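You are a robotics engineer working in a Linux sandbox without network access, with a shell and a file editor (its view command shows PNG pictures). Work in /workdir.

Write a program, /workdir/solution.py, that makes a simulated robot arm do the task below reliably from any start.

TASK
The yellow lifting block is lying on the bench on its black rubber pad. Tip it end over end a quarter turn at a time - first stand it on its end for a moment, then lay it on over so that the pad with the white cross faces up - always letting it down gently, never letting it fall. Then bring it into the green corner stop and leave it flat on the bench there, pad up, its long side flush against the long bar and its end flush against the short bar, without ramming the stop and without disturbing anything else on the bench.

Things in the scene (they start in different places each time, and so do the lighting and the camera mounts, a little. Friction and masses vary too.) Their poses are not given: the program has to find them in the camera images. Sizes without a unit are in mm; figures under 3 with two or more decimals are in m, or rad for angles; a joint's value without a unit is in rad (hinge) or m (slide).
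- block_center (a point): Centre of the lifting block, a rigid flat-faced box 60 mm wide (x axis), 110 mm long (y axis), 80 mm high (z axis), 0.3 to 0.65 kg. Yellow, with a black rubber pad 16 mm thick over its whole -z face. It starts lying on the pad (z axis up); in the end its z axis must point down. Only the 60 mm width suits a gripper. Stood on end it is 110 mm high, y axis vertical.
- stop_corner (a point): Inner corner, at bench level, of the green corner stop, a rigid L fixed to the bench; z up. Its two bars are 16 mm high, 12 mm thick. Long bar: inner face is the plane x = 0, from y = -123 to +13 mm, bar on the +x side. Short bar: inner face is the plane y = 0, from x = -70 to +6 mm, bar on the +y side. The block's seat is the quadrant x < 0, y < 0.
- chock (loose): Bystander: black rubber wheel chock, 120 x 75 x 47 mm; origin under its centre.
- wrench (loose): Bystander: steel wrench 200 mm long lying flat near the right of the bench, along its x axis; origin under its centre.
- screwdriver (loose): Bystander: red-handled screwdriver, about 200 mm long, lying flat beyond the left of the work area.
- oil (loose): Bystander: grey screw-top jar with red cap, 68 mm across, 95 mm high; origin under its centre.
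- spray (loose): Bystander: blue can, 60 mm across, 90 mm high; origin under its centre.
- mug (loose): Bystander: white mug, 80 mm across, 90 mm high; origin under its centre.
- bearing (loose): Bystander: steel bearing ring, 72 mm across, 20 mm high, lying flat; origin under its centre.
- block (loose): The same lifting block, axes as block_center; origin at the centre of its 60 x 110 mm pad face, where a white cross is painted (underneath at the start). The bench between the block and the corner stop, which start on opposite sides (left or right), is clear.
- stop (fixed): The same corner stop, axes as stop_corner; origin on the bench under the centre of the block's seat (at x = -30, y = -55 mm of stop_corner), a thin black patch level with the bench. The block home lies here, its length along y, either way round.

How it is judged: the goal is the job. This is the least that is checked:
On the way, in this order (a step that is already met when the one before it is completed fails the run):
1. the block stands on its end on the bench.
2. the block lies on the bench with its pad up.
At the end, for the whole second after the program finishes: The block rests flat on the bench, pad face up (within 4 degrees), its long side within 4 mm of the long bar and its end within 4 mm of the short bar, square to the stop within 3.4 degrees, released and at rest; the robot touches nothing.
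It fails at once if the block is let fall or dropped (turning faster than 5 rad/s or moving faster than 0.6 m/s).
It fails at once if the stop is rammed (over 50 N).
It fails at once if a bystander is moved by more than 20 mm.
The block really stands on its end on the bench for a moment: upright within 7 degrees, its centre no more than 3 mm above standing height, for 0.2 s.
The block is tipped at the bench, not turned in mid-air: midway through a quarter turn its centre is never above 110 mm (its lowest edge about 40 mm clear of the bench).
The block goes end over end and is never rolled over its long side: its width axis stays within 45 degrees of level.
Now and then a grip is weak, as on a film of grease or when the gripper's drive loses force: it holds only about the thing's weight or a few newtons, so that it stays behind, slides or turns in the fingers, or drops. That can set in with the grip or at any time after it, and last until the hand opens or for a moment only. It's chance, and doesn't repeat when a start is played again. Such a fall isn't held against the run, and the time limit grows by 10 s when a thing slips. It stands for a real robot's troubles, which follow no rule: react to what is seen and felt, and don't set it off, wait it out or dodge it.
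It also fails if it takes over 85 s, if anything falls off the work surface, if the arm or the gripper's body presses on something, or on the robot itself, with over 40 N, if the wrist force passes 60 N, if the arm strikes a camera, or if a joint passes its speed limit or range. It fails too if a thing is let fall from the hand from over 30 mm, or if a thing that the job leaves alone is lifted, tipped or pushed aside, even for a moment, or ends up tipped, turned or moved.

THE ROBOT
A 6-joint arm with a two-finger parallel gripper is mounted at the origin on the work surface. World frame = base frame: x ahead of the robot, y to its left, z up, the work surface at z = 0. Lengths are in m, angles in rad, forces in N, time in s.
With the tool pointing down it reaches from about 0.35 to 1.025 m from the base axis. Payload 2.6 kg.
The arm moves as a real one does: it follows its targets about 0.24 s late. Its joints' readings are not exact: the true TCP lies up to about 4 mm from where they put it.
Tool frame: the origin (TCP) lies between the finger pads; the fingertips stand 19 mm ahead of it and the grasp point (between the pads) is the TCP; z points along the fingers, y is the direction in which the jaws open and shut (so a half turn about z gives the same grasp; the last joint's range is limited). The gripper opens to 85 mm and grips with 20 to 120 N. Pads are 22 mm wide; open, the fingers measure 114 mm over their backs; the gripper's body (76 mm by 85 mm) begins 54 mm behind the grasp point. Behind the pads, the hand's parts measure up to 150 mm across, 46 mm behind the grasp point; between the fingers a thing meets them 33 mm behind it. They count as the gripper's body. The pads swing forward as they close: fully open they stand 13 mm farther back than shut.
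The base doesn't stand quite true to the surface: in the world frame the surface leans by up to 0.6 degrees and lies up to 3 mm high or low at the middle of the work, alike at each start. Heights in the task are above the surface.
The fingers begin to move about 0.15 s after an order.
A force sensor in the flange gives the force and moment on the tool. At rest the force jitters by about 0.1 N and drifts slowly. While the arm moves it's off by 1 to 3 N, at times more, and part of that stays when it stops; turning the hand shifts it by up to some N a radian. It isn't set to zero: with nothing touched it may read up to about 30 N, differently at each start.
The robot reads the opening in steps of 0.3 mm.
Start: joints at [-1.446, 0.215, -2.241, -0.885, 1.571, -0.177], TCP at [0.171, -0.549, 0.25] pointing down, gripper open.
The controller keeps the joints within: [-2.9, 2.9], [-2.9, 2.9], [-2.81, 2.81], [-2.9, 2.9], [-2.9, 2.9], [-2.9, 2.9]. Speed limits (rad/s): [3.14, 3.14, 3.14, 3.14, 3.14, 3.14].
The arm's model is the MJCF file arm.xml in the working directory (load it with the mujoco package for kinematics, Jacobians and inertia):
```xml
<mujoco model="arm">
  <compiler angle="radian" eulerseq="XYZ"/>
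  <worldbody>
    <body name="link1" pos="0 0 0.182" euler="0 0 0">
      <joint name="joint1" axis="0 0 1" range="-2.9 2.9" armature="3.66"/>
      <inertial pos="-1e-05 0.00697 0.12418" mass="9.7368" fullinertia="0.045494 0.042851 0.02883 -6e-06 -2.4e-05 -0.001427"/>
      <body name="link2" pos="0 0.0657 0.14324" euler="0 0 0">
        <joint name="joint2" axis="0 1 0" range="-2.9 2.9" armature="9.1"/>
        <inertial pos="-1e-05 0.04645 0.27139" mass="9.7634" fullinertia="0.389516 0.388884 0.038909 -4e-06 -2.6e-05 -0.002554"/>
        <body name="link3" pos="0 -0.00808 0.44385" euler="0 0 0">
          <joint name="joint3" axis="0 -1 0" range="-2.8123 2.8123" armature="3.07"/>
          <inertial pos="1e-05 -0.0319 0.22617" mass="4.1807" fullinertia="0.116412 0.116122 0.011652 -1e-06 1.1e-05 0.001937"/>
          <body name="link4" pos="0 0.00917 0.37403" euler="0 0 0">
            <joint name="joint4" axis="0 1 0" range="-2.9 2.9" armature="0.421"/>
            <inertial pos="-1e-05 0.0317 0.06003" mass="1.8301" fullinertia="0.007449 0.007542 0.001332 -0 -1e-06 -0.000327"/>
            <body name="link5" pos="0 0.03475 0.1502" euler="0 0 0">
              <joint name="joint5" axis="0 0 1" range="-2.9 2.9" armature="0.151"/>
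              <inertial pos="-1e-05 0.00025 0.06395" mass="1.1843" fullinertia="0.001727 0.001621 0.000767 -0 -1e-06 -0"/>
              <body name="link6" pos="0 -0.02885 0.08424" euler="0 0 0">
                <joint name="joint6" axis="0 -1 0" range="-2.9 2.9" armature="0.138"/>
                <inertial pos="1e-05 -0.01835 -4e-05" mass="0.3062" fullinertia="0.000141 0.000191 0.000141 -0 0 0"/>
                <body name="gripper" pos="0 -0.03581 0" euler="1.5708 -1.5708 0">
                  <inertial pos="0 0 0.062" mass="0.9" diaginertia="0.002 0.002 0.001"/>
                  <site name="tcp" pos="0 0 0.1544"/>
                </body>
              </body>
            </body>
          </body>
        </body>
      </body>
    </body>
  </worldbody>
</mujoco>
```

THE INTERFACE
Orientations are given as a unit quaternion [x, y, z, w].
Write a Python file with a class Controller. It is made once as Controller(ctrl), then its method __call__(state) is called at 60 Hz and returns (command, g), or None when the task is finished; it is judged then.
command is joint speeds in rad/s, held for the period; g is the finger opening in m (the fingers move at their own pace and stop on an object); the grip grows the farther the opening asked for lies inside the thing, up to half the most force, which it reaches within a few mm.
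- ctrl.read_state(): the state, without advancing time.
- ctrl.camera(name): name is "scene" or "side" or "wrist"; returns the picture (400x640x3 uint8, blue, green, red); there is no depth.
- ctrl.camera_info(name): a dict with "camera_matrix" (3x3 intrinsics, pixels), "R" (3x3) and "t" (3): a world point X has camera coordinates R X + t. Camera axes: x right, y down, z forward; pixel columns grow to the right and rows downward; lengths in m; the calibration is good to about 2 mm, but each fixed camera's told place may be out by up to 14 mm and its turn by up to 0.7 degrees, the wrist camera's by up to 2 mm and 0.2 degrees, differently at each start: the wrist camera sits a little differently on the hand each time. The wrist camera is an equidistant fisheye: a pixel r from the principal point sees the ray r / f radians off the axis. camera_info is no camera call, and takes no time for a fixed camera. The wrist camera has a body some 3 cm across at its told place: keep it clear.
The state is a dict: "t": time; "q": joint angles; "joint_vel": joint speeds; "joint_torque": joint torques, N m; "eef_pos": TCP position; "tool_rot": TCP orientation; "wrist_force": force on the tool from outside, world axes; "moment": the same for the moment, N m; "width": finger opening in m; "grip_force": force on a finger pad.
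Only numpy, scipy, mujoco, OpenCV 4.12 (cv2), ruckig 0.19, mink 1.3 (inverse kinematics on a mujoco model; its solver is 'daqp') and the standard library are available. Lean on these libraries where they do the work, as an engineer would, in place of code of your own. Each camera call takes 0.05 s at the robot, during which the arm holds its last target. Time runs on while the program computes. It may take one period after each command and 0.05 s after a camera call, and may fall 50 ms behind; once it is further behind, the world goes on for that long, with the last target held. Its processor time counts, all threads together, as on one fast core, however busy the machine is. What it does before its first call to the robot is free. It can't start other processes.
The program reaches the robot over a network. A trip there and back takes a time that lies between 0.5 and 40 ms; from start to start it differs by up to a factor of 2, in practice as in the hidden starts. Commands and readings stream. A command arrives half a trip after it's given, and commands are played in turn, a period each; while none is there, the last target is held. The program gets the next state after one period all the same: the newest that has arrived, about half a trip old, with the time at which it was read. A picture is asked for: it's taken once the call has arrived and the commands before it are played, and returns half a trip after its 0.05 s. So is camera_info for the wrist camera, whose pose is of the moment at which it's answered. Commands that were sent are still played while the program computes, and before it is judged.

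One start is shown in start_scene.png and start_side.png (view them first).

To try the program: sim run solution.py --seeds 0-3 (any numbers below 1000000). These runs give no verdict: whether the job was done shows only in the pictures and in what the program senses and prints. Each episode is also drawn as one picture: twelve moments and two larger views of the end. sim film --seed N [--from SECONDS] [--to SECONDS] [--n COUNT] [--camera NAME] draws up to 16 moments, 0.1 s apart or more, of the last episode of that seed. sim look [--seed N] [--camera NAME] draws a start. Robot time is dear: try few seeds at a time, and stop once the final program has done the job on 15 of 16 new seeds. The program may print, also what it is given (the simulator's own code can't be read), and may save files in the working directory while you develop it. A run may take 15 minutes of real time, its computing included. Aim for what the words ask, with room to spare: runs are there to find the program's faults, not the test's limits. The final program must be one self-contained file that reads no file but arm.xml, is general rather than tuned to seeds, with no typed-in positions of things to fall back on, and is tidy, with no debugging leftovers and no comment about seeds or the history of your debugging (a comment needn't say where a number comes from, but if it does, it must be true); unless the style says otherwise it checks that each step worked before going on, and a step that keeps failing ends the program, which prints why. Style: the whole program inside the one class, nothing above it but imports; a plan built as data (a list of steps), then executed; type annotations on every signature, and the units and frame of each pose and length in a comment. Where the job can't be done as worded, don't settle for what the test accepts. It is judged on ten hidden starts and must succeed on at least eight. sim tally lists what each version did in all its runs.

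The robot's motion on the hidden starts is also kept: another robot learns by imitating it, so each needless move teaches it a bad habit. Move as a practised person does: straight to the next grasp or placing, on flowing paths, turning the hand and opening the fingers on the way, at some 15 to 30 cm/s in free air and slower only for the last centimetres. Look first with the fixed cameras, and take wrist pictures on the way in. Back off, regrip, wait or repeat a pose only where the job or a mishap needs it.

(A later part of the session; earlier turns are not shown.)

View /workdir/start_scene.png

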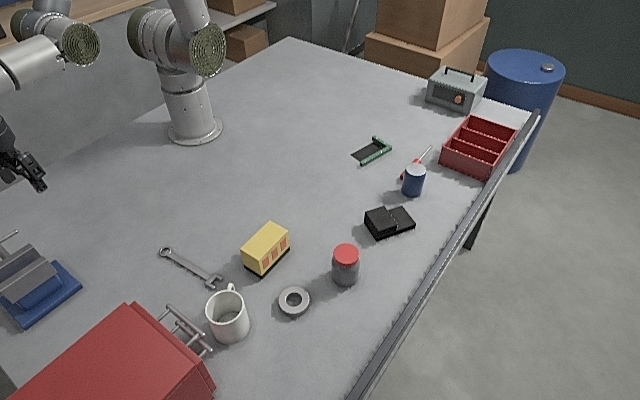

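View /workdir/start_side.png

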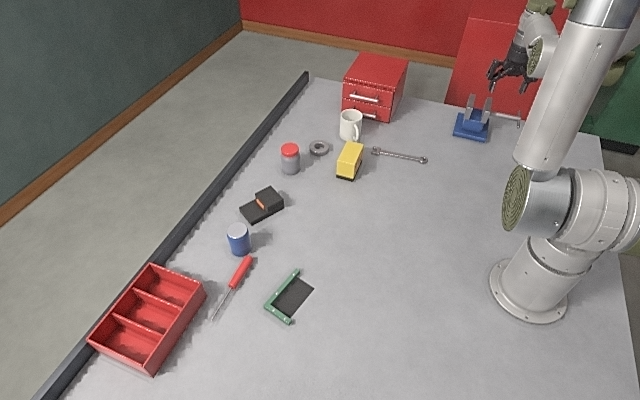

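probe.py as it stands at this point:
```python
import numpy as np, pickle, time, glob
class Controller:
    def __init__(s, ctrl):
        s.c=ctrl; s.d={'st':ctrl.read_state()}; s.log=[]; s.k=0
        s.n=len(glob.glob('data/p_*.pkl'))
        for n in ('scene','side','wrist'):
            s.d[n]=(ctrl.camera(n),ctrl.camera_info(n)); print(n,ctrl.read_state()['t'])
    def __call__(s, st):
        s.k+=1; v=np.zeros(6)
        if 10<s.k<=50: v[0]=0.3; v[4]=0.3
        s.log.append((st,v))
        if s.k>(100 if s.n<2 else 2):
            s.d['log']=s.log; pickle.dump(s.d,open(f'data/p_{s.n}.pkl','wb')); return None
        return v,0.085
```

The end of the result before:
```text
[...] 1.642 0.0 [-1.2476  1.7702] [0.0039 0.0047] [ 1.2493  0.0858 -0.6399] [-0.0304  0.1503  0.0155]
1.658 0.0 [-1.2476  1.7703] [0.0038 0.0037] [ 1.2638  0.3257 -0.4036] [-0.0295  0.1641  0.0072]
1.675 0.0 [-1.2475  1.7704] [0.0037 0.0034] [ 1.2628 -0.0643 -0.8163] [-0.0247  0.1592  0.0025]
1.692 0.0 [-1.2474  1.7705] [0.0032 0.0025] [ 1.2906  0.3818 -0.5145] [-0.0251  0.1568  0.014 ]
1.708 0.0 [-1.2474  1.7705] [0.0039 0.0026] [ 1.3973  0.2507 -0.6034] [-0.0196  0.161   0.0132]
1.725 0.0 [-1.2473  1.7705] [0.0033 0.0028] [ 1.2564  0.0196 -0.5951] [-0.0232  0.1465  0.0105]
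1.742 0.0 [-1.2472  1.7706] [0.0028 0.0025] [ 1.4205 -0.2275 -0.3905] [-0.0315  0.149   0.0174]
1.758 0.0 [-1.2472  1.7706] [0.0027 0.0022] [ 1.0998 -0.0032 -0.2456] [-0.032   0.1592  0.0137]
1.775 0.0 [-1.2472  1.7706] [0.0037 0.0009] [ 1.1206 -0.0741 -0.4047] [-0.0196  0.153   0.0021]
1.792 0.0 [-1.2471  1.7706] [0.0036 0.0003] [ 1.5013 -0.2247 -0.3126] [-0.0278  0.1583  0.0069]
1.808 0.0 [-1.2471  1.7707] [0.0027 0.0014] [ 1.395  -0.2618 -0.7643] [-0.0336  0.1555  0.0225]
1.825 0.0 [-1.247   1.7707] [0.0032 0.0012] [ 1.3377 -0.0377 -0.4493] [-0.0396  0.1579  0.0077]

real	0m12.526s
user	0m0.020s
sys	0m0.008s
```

```bash
cd /workdir; cat > a.py <<'E'
import pickle,numpy as np,mujoco,cv2
from scipy.spatial.transform import Rotation as Ro
np.set_printoptions(precision=4,suppress=True,linewidth=150)
m=mujoco.MjModel.from_xml_path('arm.xml');dd=mujoco.MjData(m)
outs=[]
for i in range(3):
    d=pickle.load(open(f'data/p_{i}.pkl','rb'))
    s=d['log'][0][0]; dd.qpos[:]=s['q']; mujoco.mj_kinematics(m,dd)
    R=Ro.from_quat(s['tool_rot']).as_matrix(); p=s['eef_pos']
    print(s['q'],p,dd.site_xpos[0],np.abs(R-dd.site_xmat[0].reshape(3,3)).max(), s['wrist_force'])
    print(R)
    c=d['wrist'][1]; C=-c['R'].T@c['t']; print('cam in tool',R.T@(C-p)); print(R.T@c['R'].T, c['camera_matrix'][0])
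    row=[]
    for n in ('scene','side'):
        im,c=d[n]; print(n,-c['R'].T@c['t'])
        ys,xs=np.meshgrid(np.arange(0.6,-0.6,-0.002),np.arange(1.0,0.2,-0.002))
        P=np.stack([xs,ys,0*xs],-1)@c['R'].T+c['t']; uv=P@c['camera_matrix'].T; uv=(uv[...,:2]/uv[...,2:]).astype(np.float32)
        o=cv2.remap(im,uv[...,0],uv[...,1],cv2.INTER_LINEAR)
        o[::50]=o[::50]//2; o[:,::50]=o[:,::50]//2
        row.append(o)
    outs.append(np.hstack(row))
cv2.imwrite('pics/m.png',np.vstack(outs))
E
python a.py
```

View /workdir/pics/m.png

```text
[-1.4463  0.2208 -2.2465 -0.8809  1.5709 -0.1775] [ 0.1705 -0.5448  0.2435] [ 0.1705 -0.5448  0.2435] 3.6164863717342427e-06 [1.87   0.3016 0.0818]
[[ 0.2974 -0.9548 -0.0019]
 [-0.9546 -0.2974  0.0155]
 [-0.0153 -0.0028 -0.9999]]
cam in tool [ 0.0667  0.0235 -0.1248]
[[ 0.0011 -0.9639 -0.2661]
 [ 1.      0.0009  0.0009]
 [-0.0006 -0.2661  0.9639]] [309.7069   0.     324.9427]
scene [ 1.0556 -0.6604  0.8382]
side [0.3231 0.6869 0.8939]
[-1.4464  0.2207 -2.2465 -0.8809  1.5709 -0.1775] [ 0.1705 -0.5448  0.2435] [ 0.1705 -0.5448  0.2435] 3.6164203728273822e-06 [ 1.5485 -4.5494  0.3163]
[[ 0.2973 -0.9548 -0.0019]
 [-0.9547 -0.2973  0.0155]
 [-0.0153 -0.0028 -0.9999]]
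cam in tool [ 0.0667  0.0235 -0.1248]
[[ 0.0011 -0.9639 -0.2661]
 [ 1.      0.0009  0.0009]
 [-0.0006 -0.2661  0.9639]] [309.7069   0.     324.9427]
scene [ 1.0272 -0.6682  0.8155]
side [0.324  0.6561 0.914 ]
[-1.4464  0.2207 -2.2465 -0.8809  1.5708 -0.1775] [ 0.1705 -0.5448  0.2435] [ 0.1705 -0.5448  0.2435] 3.6167120836989863e-06 [-2.6669 -1.9494 -3.803 ]
[[ 0.2974 -0.9548 -0.0019]
 [-0.9546 -0.2974  0.0154]
 [-0.0153 -0.0027 -0.9999]]
cam in tool [ 0.0667  0.0235 -0.1247]
[[ 0.0011 -0.9639 -0.2662]
 [ 1.      0.0009  0.0008]
 [-0.0005 -0.2662  0.9639]] [309.7069   0.     324.9427]
scene [ 1.0397 -0.648   0.8274]
side [0.3553 0.6744 0.9095]
```

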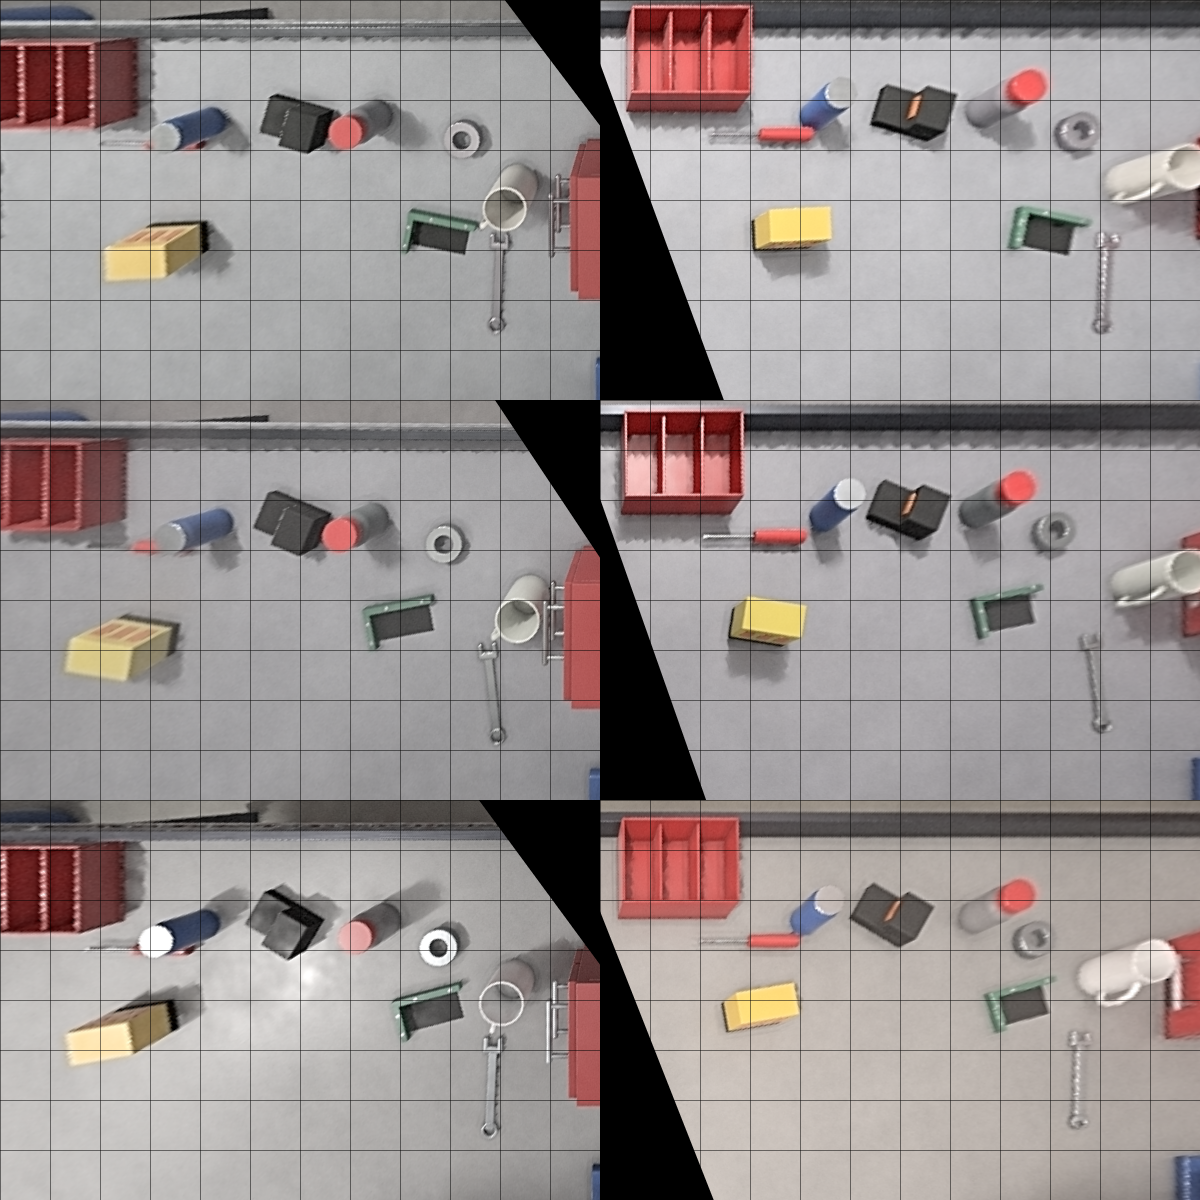

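```bash
cd /workdir; cat > probe.py <<'E'
import numpy as np, pickle, os
class Controller:
    def __init__(s, ctrl):
        d={'st':ctrl.read_state()}
        for n in ('scene','side'): d[n]=(ctrl.camera(n),ctrl.camera_info(n))
        pickle.dump(d,open(f'data/s_{os.urandom(3).hex()}.pkl','wb'))
    def __call__(s, st): return None
E
sim run probe.py --seeds 0,1,2,4,6,10,11,12,13,14,15,16 >/dev/null || sim run probe.py --seeds 10-21 | tail -1; ls data
cat > a.py <<'E'
import pickle,numpy as np,cv2,glob
rows=[]
for f in sorted(glob.glob('data/s_*.pkl'))[:12]:
    d=pickle.load(open(f,'rb')); row=[]
    for n in ('scene','side'):
        im,c=d[n]
        for y in (-.26,.26):
            p=c['camera_matrix']@(c['R']@[.56,y,.02]+c['t']); u,v=(p[:2]/p[2]).astype(int)
            row.append(cv2.resize(im[v-40:v+40,u-45:u+45],None,fx=2.2,fy=2.2,interpolation=cv2.INTER_NEAREST))
    rows.append(np.hstack(row))
n=len(rows)//2
cv2.imwrite('pics/m.png',np.hstack([np.vstack(rows[:n]),np.vstack(rows[n:2*n])]))
E
python a.py
```

View /workdir/pics/m.png

```text
p_0.pkl
p_1.pkl
p_2.pkl
s_042dd5.pkl
s_04568d.pkl
s_09b765.pkl
s_449996.pkl
s_608729.pkl
s_679a03.pkl
s_a5fd24.pkl
s_b0b1dd.pkl
s_b22322.pkl
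s_c4e059.pkl
s_c91129.pkl
s_f48706.pkl
```

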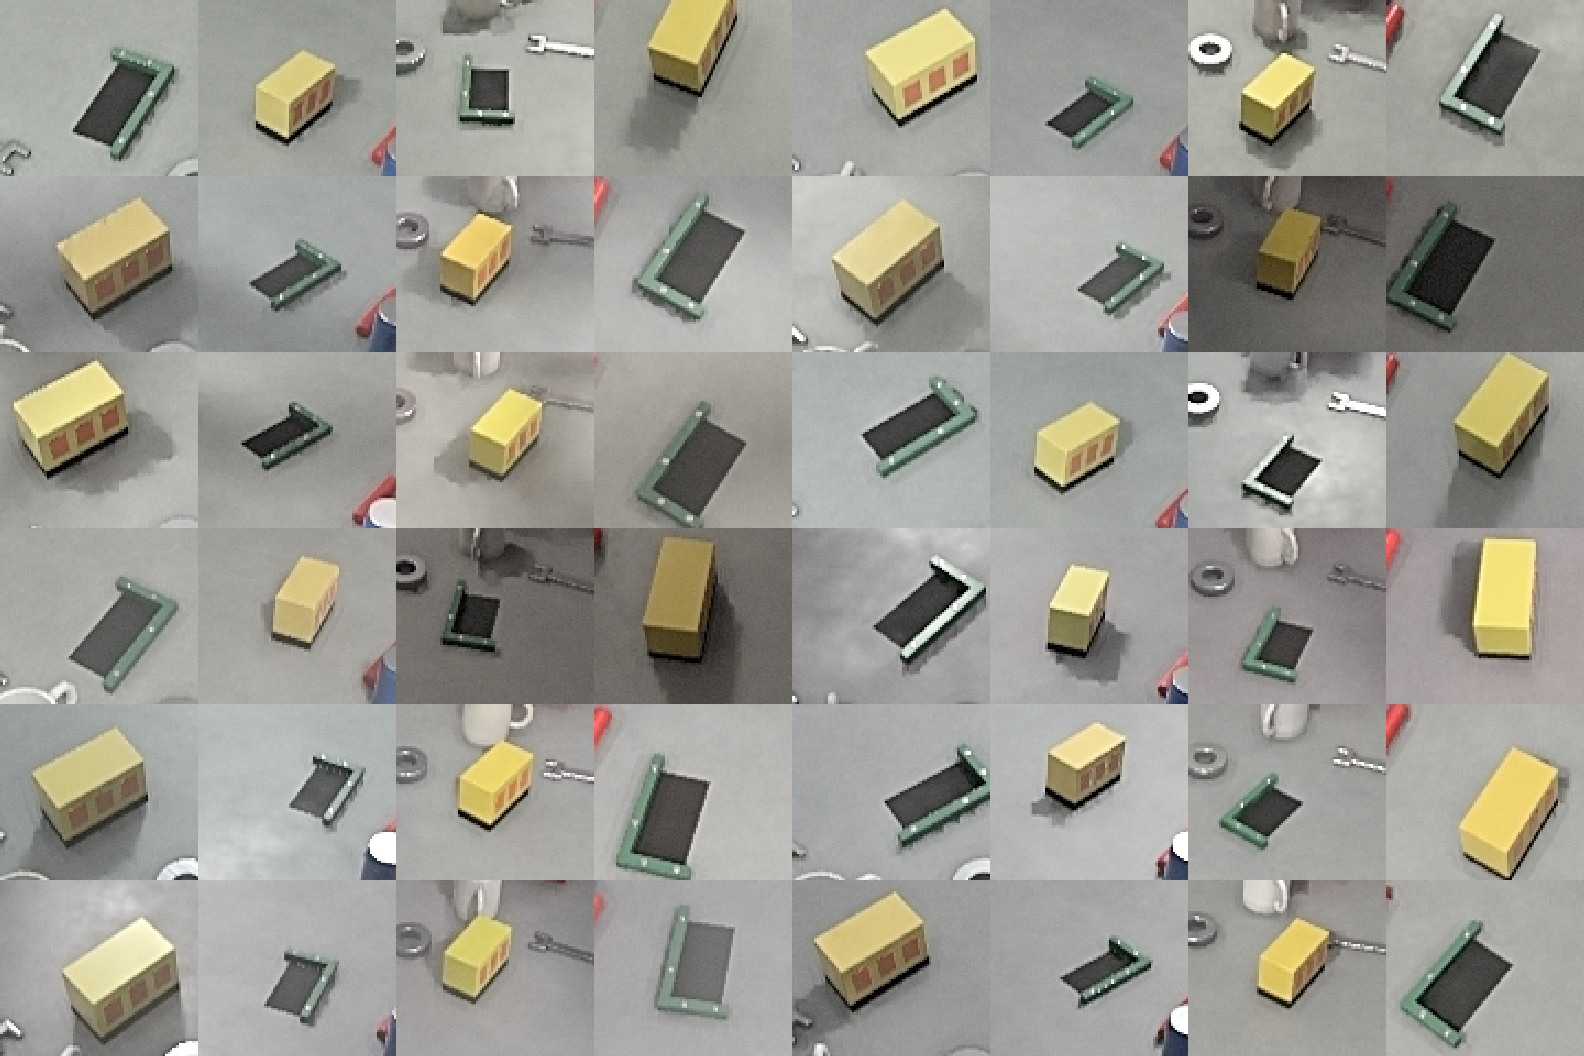

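```bash
cd /workdir; cat > solution.py <<'E'
from typing import Any, Callable, Iterator, Optional

import cv2
import mink
import mujoco
import numpy as np
import ruckig
from scipy.interpolate import BSpline, CubicSpline


class Controller:
    DT = 1 / 60
    LAG = 0.12
    STIFFNESS = np.array([6000., 6000., 4000., 1600., 1600., 1600.])
    DOWN = np.array([[0., 1., 0.], [1., 0., 0.], [0., 0., -1.]])
    HALF = np.array([0.030, 0.055, 0.040])
    PAD = 0.016
    OPEN, SHUT = 0.085, 0.045
    QUARTER = np.pi / 2
    YELLOW, GREEN, DARK = 0, 1, 2

    def __init__(self, ctrl: Any) -> None:
        cv2.setNumThreads(1)
        self.ctrl = ctrl
        self.model = mujoco.MjModel.from_xml_path("arm.xml")
        self.data = mujoco.MjData(self.model)
        self.arm = mink.Configuration(self.model)
        self.task = mink.FrameTask("tcp", "site", position_cost=1.0, orientation_cost=0.3)
        seam = self.PAD - self.HALF[2]
        self.block_edges = self.edges([
            ([*-self.HALF[:2], seam], self.HALF, self.YELLOW, -1),
            (-self.HALF, [*self.HALF[:2], seam], self.DARK, 1)])
        self.stop_edges = self.edges([
            ([0.030, -0.068, 0.0], [0.042, 0.068, 0.016], self.GREEN, 0),
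            ([-0.040, 0.055, 0.0], [0.036, 0.067, 0.016], self.GREEN, 0)])

    # ---------------------------------------------------------------- geometry

    @staticmethod
    def rotation(pose: np.ndarray) -> np.ndarray:
        cy, sy, cp, sp = np.cos(pose[3]), np.sin(pose[3]), np.cos(pose[4]), np.sin(pose[4])
        return np.array([[cy, -sy * cp, sy * sp], [sy, cy * cp, -cy * sp], [0.0, sp, cp]])

    def tcp(self, q: np.ndarray) -> tuple[np.ndarray, np.ndarray]:
        self.data.qpos[:] = q
        mujoco.mj_kinematics(self.model, self.data)
        return self.data.site_xpos[0].copy(), self.data.site_xmat[0].reshape(3, 3).copy()

    # ------------------------------------------------------------------ vision

    @staticmethod
    def edges(boxes: list[tuple]) -> dict[str, np.ndarray]:
        rows = []
        for low, high, colour, buried in boxes:
            corner, axes = {-1: np.array(low), 1: np.array(high)}, np.eye(3)
            for along, a, b in ((0, 1, 2), (1, 0, 2), (2, 0, 1)):
                count = int((high[along] - low[along]) / 0.005)
                for side_a, side_b in ((-1, -1), (-1, 1), (1, -1), (1, 1)):
                    for share in (np.arange(count) + 1) / (count + 1):
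                        point = corner[-1] + share * (corner[1] - corner[-1])
                        point[a], point[b] = corner[side_a][a], corner[side_b][b]
                        rows.append((point, axes[along], side_a * axes[a], side_b * axes[b],
                                     b == 2 and side_b == buried, colour))
        return dict(zip(("point", "along", "face_a", "face_b", "seam", "colour"), map(np.array, zip(*rows))))

    @staticmethod
    def project(view: dict, points: np.ndarray) -> np.ndarray:
        ray = points @ view["R"].T + view["t"]
        if "tool" in view:
            radius = np.hypot(ray[..., :1], ray[..., 1:2]) + 1e-9
            flat = ray[..., :2] * np.arctan2(radius, ray[..., 2:]) / radius
        else:
            flat = ray[..., :2] / ray[..., 2:]
        return flat * np.diag(view["camera_matrix"])[:2] + view["camera_matrix"][:2, 2]

    @staticmethod
    def white_balance(image: np.ndarray) -> np.ndarray:
        pixels = image[::8, ::8].reshape(-1, 3).astype(np.float32)
        grey = pixels[(np.ptp(pixels, axis=1) < 0.2 * pixels.max(1)) & (pixels.max(1) > 45)]
        return 1 / np.median(grey, axis=0) if len(grey) else np.full(3, 1 / 128)

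    @staticmethod
    def channels(bgr: np.ndarray) -> np.ndarray:
        blue, green, red = np.moveaxis(bgr, -1, 0)
        return np.stack([np.maximum(np.minimum(red, green) - blue, 0),
                         2.5 * np.maximum(np.minimum(green - red, 2 * (green - blue) + 0.1), 0),
                         -np.minimum(np.maximum(green, red), 1.0)])

    def in_sight(self, view: dict, points: np.ndarray) -> np.ndarray:
        pixel = self.project(view, points)
        clear = np.all((pixel > 4) & (pixel < np.array(view["image"].shape[1::-1]) - 5), axis=1)
        if "tool" in view:
            position, rotation = view["tool"]
            eye = (-view["R"].T @ view["t"] - position) @ rotation
            local = (points - position) @ rotation
            share = (eye[0] - 0.016) / np.maximum(eye[0] - local[:, 0], 1e-6)
            cut = eye + share[:, None] * (local - eye)
            wide = np.maximum(abs(cut[:, 1]), abs(local[:, 1])) > view["width"] / 2 - 0.004
            clear &= ~((share < 1.03) & (cut[:, 2] < np.where(wide, 0.022, -0.028)))
        return clear

    def match(self, edges: dict, pose: np.ndarray, view: dict, reach: int) -> dict[str, np.ndarray]:
        rotation = self.rotation(pose)
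        sight = (-view["R"].T @ view["t"] - pose[:3]) @ rotation - edges["point"]
        facing_a = np.sum(sight * edges["face_a"], 1) > 0
        facing_b = (np.sum(sight * edges["face_b"], 1) > 0) & ~edges["seam"]
        points = edges["point"] @ rotation.T + pose[:3]
        keep = np.flatnonzero((facing_a != facing_b) & self.in_sight(view, points))
        points = points[keep]
        pixel = self.project(view, points)
        tangent = self.project(view, points + 1e-4 * edges["along"][keep] @ rotation.T) - pixel
        outward = edges["face_b"][keep] + edges["face_a"][keep] * ~edges["seam"][keep, None]
        outward = self.project(view, points + 1e-4 * outward @ rotation.T) - pixel
        normal = tangent[:, ::-1] * [1, -1] / np.linalg.norm(tangent, axis=1, keepdims=True)
        normal *= np.sign(np.sum(normal * outward, 1))[:, None]
        if not len(keep):
            return {"point": points, "normal": normal, "offset": np.zeros(0), "found": np.zeros(0, bool),
                    "colour": keep}
        steps = np.arange(-reach - 3, reach + 4)
        line = (pixel[:, None] + steps[:, None] * normal[:, None]).astype(np.float32)
        bgr = cv2.remap(view["image"], line, None, cv2.INTER_LINEAR, borderMode=cv2.BORDER_REPLICATE)
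        rows = np.arange(len(keep))
        level = self.channels(bgr * view["gain"])[edges["colour"][keep], rows]
        fall = (level[:, :-4] + level[:, 1:-3] - level[:, 3:-1] - level[:, 4:]) / 2
        peak = (fall[:, 1:-1] >= fall[:, :-2]) & (fall[:, 1:-1] > fall[:, 2:])
        best = 1 + np.argmax(peak * fall[:, 1:-1] * (1 - 0.5 * (steps[3:-3] / reach) ** 2), axis=1)
        before, top, after = fall[rows, best - 1], fall[rows, best], fall[rows, best + 1]
        offset = steps[best + 2] + 0.5 * (after - before) / np.maximum(2 * top - before - after, 1e-6)
        return {"point": points, "normal": normal, "offset": offset, "colour": edges["colour"][keep],
                "found": peak[rows, best - 1] & (top > 0.1)}

    def fit(self, edges: dict, guess: np.ndarray, views: list[dict], spread: np.ndarray,
            reaches: tuple[int, ...]) -> tuple[np.ndarray, float, int]:
        pose = guess.copy()
        for reach in reaches:
            slopes, offsets = [], []
            for view in views:
                hit = self.match(edges, pose, view, reach)
                points, normal = hit["point"][hit["found"]], hit["normal"][hit["found"]]
                arm = points - pose[:3]
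                moves = np.stack([*np.broadcast_to(np.eye(3)[:, None], (3, *arm.shape)),
                                  np.cross([0, 0, 1], arm), np.cross(self.rotation(pose)[:, 0], arm)])
                moved = self.project(view, points + 1e-5 * moves) - self.project(view, points)
                slopes.append(np.sum(moved * normal, 2).T / 1e-5)
                offsets.append(hit["offset"][hit["found"]])
            slope, offset, step = np.vstack(slopes), np.concatenate(offsets), np.zeros(5)
            for scale in (reach, reach / 2, reach / 4, reach / 6):
                weighted = slope.T / (1 + ((offset - slope @ step) / max(scale, 0.6)) ** 2) ** 2 / 4
                step = np.linalg.solve(weighted @ slope + np.diag(spread ** -2.0),
                                       weighted @ offset + (guess - pose) / spread ** 2)
            pose = pose + step
        hits = [self.match(edges, pose, view, 3) for view in views]
        good = np.concatenate([hit["found"] & (abs(hit["offset"]) < 1.5) for hit in hits])
        return pose, float(good.mean()) if len(good) else 0.0, int(good.sum())

    def blob(self, view: dict, colour: int, height: float) -> Optional[np.ndarray]:
        grid = np.stack([*np.meshgrid(np.arange(0.3, 0.82, 0.004), np.arange(-0.5, 0.5, 0.004))], -1)
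        grid = np.concatenate([grid, np.full_like(grid[..., :1], height)], -1)
        bgr = cv2.remap(view["image"], self.project(view, grid).astype(np.float32), None, cv2.INTER_LINEAR)
        mask = (self.channels(bgr * view["gain"])[colour] > 0.2).astype(np.uint8)
        count, labels = cv2.connectedComponents(cv2.dilate(mask, np.ones((5, 5), np.uint8)))
        areas = np.bincount(labels[mask > 0], minlength=count)
        return grid[(labels == areas.argmax()) & (mask > 0)].mean(0) if areas.max() > 30 else None
E
cat > viz.py <<'E'
import cv2,numpy as np
def draw(c,edges,pose,view,img=None):
    im=(view['image'].copy() if img is None else img)
    h=c.match(edges,pose,view,3); px=c.project(view,h['point']); k=im.shape[0]/400
    for p,f,o in zip(px,h['found'],h['offset']):
        cv2.circle(im,tuple(np.round((p+.5)*k-.5).astype(int).tolist()),1,(255,0,255) if f and abs(o)<1.5 else (0,0,255),-1)
    return im
E
cat > a.py <<'E'
import pickle,numpy as np,cv2,glob,time
from solution import Controller
from viz import draw
np.set_printoptions(precision=3,suppress=True,linewidth=170)
c=Controller(None); rows=[]
for f in sorted(glob.glob('data/[sp]_*.pkl')):
    d=pickle.load(open(f,'rb')); row=[]
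    for E,col,h,off in ((c.block_edges,0,.048,[0,0,-.008]),(c.stop_edges,1,.008,[-.022,-.02,-.008])):
      out=[]
      for n in ('scene','side'):
        im,v=d[n]; v=dict(v,image=im,gain=c.white_balance(im)); t=time.time()
        b=c.blob(v,col,h)
        if b is None: print('none'); continue
        r=max((c.fit(E,np.r_[b+off,y,0],[v],np.array([.03,.03,1e-4,.5,1e-4]),(8,6,4,3)) for y in (-.4,0,.4)),key=lambda r:r[1])
        out+=[r[0][[0,1,3]],round(r[1],2),r[2],round(time.time()-t,3)]
        u,w=(c.project(v,r[0][:3])*2.2).astype(int)
        row.append(draw(c,E,r[0],v,cv2.resize(im,None,fx=2.2,fy=2.2))[w-88:w+88,u-99:u+99])
      print(f[5:11],col,*out)
    rows.append(np.hstack(row))
n=len(rows)//2
cv2.imwrite('pics/m.png',np.hstack([np.vstack(rows[:n]),np.vstack(rows[n:2*n])]))
E
python a.py
```

View /workdir/pics/m.png

```text
p_0.pk 0 [0.53  0.238 0.063] 0.99 164 0.012 [0.532 0.243 0.059] 0.78 129 0.009
p_0.pk 1 [ 0.529 -0.28  -0.201] 0.95 99 0.009 [ 0.532 -0.288 -0.199] 0.97 101 0.008
p_1.pk 0 [ 0.535  0.299 -0.175] 0.93 155 0.009 [ 0.545  0.287 -0.159] 0.95 158 0.009
p_1.pk 1 [ 0.558 -0.204  0.191] 0.9 94 0.008 [ 0.575 -0.215  0.189] 0.9 94 0.008
p_2.pk 0 [0.564 0.301 0.18 ] 0.87 144 0.009 [0.574 0.301 0.218] 0.75 125 0.009
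p_2.pk 1 [ 0.579 -0.264  0.25 ] 0.92 96 0.008 [ 0.588 -0.243  0.223] 0.87 90 0.008
s_042d 0 [ 0.577  0.218 -0.085] 0.96 159 0.009 [ 0.58   0.2   -0.086] 0.96 159 0.008
s_042d 1 [ 0.575 -0.256  0.22 ] 0.88 92 0.008 [ 0.579 -0.281  0.188] 0.84 87 0.008
s_0456 0 [ 0.579 -0.25  -0.25 ] 0.82 136 0.009 [ 0.589 -0.247 -0.254] 0.92 153 0.008
s_0456 1 [ 0.546  0.253 -0.182] 0.94 98 0.007 [ 0.563  0.237 -0.192] 0.94 98 0.007
s_09b7 0 [ 0.521 -0.266 -0.277] 0.95 158 0.008 [ 0.546 -0.261 -0.286] 0.97 161 0.008
s_09b7 1 [ 0.515  0.274 -0.178] 0.76 79 0.007 [ 0.547  0.279 -0.224] 0.88 92 0.007
s_4499 0 [0.557 0.274 0.223] 0.86 142 0.009 [0.578 0.252 0.251] 0.76 126 0.009
s_4499 1 [ 0.579 -0.255  0.133] 0.94 98 0.007 [ 0.599 -0.272  0.144] 0.89 93 0.007
s_6087 0 [ 0.557 -0.268 -0.29 ] 0.9 149 0.008 [ 0.562 -0.259 -0.288] 0.99 164 0.009
s_6087 1 [0.568 0.318 0.134] 0.43 45 0.007 [0.578 0.288 0.137] 0.9 94 0.007
s_679a 0 [ 0.6   -0.267 -0.209] 0.82 136 0.008 [ 0.592 -0.256 -0.215] 0.95 157 0.009
s_679a 1 [0.562 0.253 0.204] 0.92 96 0.007 [0.558 0.238 0.205] 0.92 96 0.007
s_a5fd 0 [ 0.577 -0.226 -0.269] 0.99 165 0.009 [ 0.567 -0.216 -0.274] 0.97 161 0.009
s_a5fd 1 [ 0.565  0.228 -0.089] 0.92 96 0.008 [ 0.56   0.226 -0.11 ] 0.82 85 0.007
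s_b0b1 0 [ 0.565 -0.266 -0.064] 0.81 135 0.008 [ 0.564 -0.265 -0.071] 0.93 155 0.009
s_b0b1 1 [ 0.592  0.275 -0.089] 0.94 98 0.007 [ 0.605  0.266 -0.112] 0.93 97 0.007
s_b223 0 [ 0.56   0.217 -0.186] 0.99 165 0.008 [ 0.551  0.231 -0.179] 0.98 162 0.009
s_b223 1 [ 0.548 -0.221 -0.224] 0.94 98 0.007 [ 0.548 -0.211 -0.24 ] 0.48 50 0.007
s_c4e0 0 [0.547 0.24  0.293] 0.86 142 0.008 [0.543 0.24  0.282] 0.72 120 0.008
s_c4e0 1 [ 0.566 -0.22  -0.047] 0.79 82 0.007 [ 0.556 -0.219 -0.058] 0.98 102 0.007
s_c911 0 [ 0.527  0.288 -0.133] 0.98 162 0.009 [ 0.522  0.281 -0.139] 0.94 156 0.008
s_c911 1 [ 0.585 -0.218 -0.298] 0.94 98 0.007 [ 0.585 -0.229 -0.306] 0.97 101 0.008
s_f487 0 [ 0.536 -0.264 -0.229] 0.92 152 0.009 [ 0.553 -0.258 -0.252] 0.91 151 0.009
s_f487 1 [ 0.556  0.29  -0.245] 0.95 99 0.008 [ 0.584  0.277 -0.268] 0.94 98 0.008
```

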